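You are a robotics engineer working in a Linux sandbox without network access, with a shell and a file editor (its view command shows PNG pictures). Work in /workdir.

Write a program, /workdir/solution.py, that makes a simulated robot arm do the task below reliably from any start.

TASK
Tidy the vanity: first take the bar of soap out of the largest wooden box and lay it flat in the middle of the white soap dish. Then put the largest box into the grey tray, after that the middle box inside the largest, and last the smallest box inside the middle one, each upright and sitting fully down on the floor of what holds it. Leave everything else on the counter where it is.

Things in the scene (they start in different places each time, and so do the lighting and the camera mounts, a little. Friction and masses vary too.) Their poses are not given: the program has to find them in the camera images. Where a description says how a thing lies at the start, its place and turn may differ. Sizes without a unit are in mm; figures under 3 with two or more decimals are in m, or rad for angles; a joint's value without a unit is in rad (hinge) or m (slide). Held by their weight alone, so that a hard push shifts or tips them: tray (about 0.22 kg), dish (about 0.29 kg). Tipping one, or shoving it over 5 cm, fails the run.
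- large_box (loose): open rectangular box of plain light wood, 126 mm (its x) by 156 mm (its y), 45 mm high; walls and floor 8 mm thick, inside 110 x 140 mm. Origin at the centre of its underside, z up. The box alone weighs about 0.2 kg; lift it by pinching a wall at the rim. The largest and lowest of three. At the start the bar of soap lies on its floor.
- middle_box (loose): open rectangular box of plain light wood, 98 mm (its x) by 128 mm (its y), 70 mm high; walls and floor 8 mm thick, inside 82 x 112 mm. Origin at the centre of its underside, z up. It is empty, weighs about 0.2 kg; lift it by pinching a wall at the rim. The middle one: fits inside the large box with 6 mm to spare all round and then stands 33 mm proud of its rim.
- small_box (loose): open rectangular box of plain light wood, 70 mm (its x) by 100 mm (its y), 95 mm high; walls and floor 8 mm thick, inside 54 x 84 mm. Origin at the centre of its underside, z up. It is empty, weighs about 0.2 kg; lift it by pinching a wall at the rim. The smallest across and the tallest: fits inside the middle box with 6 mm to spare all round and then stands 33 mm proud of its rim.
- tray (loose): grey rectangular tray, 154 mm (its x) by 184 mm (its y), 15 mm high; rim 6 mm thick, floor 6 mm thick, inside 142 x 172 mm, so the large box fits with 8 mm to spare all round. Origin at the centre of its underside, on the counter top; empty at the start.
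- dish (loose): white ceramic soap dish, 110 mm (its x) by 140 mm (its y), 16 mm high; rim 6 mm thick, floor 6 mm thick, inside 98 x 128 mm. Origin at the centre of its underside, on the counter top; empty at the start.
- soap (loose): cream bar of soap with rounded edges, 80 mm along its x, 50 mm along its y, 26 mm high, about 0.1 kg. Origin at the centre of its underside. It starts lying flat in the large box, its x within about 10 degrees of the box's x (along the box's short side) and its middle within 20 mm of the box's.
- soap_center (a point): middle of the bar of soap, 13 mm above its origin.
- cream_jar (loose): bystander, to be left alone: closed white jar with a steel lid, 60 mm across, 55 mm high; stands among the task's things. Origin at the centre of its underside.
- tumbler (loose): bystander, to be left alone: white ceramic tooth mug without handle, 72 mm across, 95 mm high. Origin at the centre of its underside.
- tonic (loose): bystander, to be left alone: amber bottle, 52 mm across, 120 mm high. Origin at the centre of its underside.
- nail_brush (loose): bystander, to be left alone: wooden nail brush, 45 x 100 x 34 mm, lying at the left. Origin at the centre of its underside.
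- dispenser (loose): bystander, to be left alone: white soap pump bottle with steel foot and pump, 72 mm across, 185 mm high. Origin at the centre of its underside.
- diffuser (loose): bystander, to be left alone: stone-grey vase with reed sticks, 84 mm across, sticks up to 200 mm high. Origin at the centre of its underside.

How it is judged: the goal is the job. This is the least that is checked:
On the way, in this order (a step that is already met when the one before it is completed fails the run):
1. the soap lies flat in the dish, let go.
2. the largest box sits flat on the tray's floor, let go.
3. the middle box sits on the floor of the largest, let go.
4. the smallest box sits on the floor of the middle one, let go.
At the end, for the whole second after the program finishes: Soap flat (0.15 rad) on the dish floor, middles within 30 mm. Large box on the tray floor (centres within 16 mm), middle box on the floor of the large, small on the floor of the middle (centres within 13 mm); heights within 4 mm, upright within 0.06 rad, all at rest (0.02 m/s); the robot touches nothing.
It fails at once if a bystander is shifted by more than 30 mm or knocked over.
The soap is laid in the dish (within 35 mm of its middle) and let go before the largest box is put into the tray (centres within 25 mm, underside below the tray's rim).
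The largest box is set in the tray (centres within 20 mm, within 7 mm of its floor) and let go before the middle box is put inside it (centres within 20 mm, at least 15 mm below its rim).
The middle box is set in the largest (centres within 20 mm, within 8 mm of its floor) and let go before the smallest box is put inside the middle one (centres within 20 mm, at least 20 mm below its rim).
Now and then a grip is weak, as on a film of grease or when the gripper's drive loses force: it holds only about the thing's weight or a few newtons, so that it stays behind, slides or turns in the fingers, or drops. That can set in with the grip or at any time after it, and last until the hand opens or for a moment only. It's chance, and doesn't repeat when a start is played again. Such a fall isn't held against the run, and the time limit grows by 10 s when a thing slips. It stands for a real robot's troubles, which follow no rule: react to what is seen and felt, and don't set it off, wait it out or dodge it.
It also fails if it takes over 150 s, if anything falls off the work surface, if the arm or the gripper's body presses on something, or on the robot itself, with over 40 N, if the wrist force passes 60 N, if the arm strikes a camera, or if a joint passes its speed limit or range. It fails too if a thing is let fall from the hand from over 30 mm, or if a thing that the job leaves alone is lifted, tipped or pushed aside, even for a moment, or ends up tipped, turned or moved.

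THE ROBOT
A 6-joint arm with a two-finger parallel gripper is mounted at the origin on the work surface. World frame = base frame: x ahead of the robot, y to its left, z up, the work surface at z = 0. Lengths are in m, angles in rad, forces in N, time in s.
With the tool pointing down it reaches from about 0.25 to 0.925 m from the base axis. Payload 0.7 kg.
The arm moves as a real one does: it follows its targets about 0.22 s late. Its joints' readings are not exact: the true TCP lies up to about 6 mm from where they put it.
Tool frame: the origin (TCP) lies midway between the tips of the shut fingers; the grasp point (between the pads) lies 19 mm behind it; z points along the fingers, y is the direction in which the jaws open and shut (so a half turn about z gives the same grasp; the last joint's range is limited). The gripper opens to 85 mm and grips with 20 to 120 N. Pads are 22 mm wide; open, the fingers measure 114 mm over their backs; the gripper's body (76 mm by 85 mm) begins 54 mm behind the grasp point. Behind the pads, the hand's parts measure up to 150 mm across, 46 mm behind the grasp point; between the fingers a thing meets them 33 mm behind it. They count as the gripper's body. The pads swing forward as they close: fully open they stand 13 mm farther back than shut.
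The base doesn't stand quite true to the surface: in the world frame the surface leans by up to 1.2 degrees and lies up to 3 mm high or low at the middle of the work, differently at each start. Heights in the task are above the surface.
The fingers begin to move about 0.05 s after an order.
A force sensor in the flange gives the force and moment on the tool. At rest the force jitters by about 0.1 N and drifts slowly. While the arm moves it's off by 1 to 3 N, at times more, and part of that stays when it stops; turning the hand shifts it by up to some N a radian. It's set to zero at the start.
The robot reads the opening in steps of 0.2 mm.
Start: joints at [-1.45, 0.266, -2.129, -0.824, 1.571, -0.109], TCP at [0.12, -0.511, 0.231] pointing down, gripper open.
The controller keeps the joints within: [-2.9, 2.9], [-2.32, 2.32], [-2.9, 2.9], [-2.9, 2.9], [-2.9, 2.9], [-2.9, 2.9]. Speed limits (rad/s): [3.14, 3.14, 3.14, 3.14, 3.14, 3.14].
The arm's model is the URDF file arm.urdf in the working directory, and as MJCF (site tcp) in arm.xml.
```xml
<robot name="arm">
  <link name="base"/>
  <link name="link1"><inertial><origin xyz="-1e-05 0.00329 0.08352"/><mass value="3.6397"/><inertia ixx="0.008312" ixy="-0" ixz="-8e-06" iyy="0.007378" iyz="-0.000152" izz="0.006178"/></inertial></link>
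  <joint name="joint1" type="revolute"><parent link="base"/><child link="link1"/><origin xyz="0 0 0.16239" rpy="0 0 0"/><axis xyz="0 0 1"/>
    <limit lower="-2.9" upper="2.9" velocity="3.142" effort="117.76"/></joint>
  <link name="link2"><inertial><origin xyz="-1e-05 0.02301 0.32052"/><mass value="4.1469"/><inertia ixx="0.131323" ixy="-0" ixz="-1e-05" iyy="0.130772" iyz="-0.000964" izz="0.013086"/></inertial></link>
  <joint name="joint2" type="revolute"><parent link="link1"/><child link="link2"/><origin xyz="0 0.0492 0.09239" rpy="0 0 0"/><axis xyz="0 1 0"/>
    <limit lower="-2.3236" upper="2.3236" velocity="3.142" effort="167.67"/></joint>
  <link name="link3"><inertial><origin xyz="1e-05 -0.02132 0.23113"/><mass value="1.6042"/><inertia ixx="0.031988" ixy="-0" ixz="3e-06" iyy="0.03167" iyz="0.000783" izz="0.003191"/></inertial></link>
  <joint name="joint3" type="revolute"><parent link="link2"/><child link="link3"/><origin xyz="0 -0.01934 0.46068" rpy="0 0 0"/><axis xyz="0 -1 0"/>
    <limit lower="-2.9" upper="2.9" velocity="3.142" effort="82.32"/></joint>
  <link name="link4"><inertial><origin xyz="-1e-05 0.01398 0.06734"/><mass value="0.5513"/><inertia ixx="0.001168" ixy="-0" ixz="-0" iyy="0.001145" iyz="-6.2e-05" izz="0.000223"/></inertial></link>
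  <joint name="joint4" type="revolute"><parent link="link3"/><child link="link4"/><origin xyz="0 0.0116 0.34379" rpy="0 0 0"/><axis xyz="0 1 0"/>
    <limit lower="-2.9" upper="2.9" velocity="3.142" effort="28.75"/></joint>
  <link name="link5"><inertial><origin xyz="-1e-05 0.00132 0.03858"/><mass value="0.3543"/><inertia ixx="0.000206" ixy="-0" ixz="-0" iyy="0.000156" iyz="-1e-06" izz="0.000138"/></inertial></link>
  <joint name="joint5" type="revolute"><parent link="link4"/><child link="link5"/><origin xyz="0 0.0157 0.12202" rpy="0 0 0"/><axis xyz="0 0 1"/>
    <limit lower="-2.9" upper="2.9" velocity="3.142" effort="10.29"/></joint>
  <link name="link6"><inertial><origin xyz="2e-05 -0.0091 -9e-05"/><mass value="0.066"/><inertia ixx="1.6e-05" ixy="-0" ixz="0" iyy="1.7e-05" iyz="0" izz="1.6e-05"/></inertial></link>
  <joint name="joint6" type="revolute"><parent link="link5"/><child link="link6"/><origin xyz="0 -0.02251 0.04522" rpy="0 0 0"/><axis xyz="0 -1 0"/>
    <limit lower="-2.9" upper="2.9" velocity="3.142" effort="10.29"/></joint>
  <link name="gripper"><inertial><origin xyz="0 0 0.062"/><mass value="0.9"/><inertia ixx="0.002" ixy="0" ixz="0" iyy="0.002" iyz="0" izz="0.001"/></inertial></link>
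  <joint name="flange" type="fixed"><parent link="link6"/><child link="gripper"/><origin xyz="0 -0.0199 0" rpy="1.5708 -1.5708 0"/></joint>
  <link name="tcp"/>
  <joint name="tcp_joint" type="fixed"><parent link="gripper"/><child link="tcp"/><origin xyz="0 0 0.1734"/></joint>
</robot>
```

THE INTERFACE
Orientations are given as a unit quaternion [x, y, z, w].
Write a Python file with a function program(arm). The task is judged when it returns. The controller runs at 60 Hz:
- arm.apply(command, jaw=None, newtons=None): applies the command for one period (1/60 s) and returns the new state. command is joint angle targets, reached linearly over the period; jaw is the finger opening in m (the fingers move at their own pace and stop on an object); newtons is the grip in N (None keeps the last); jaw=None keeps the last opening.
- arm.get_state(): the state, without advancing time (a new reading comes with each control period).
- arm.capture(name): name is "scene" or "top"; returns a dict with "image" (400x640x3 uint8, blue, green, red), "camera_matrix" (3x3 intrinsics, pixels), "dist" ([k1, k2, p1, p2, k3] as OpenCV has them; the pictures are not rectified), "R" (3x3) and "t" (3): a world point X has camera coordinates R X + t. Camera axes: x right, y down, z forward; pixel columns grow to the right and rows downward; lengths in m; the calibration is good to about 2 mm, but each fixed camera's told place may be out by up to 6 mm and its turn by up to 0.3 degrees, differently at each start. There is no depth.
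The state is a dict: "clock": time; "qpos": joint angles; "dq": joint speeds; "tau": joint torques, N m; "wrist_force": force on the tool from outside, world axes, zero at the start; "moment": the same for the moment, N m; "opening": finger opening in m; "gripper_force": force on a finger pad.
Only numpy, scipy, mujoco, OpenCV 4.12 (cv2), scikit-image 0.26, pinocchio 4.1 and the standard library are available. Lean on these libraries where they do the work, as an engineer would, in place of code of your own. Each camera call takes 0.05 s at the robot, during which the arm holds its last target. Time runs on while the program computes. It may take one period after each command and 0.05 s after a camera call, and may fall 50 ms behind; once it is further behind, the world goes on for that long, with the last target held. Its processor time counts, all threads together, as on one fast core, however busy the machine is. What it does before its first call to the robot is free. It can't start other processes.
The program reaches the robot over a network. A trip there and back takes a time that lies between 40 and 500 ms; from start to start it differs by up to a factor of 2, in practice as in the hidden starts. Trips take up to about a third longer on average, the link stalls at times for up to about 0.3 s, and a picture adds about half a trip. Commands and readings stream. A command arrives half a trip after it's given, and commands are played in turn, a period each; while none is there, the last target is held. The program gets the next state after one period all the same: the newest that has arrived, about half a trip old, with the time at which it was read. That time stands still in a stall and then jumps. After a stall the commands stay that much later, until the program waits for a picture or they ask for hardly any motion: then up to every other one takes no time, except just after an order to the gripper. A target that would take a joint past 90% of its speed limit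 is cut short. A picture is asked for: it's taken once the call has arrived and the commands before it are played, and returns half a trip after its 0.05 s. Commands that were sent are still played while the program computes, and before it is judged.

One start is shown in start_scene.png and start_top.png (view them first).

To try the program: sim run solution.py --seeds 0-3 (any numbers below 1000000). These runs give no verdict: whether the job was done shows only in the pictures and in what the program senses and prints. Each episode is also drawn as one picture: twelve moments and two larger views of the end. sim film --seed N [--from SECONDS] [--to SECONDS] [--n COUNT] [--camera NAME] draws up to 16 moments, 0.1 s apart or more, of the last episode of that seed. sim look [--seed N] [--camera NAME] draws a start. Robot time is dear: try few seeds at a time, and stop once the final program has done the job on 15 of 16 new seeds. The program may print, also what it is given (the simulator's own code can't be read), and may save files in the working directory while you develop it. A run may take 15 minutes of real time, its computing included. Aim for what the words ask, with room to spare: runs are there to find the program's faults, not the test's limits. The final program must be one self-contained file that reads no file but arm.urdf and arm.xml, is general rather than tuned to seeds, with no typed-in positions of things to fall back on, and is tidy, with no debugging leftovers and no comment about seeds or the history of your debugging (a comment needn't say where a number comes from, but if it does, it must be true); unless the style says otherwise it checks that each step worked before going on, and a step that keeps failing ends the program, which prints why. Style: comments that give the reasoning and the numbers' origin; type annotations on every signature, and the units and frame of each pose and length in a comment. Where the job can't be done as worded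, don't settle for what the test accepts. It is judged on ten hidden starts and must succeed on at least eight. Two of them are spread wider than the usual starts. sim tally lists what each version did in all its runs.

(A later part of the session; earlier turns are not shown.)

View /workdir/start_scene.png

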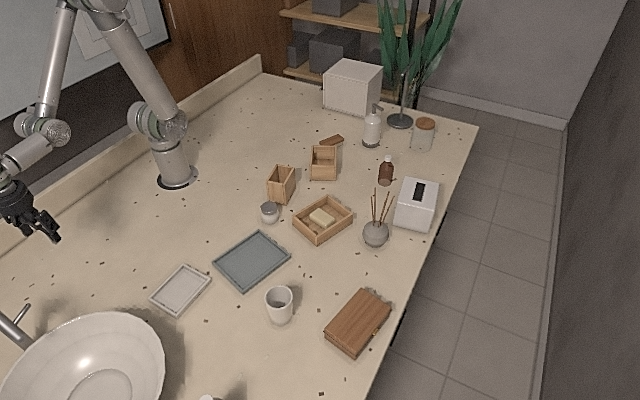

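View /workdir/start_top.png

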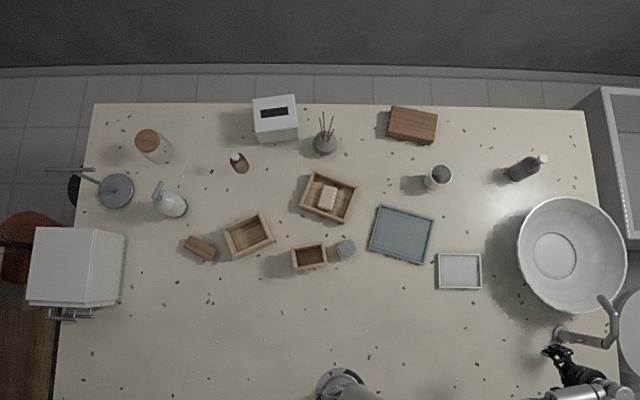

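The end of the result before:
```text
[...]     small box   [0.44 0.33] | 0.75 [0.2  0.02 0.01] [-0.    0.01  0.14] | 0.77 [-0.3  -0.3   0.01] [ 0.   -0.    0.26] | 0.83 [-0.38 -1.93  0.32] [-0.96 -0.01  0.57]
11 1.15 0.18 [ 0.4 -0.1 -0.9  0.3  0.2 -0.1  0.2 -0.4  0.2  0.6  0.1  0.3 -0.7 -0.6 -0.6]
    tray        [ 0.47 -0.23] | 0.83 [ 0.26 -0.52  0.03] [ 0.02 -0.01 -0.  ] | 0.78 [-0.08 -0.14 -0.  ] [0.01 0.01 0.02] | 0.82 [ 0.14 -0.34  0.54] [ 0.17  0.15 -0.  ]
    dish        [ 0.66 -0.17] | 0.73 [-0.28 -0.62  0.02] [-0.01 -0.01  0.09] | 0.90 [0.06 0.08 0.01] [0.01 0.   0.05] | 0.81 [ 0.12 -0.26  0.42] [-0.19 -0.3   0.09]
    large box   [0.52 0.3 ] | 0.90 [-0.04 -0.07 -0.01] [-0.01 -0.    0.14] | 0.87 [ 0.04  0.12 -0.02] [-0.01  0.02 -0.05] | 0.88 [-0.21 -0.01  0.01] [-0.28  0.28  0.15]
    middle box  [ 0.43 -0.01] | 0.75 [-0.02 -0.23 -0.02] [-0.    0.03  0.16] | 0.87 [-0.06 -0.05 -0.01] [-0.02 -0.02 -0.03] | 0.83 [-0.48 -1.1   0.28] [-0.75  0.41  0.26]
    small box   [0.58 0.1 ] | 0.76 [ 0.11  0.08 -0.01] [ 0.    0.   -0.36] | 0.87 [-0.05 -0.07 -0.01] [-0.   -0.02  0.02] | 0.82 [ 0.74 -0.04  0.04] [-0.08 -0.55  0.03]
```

View /tmp/a.png

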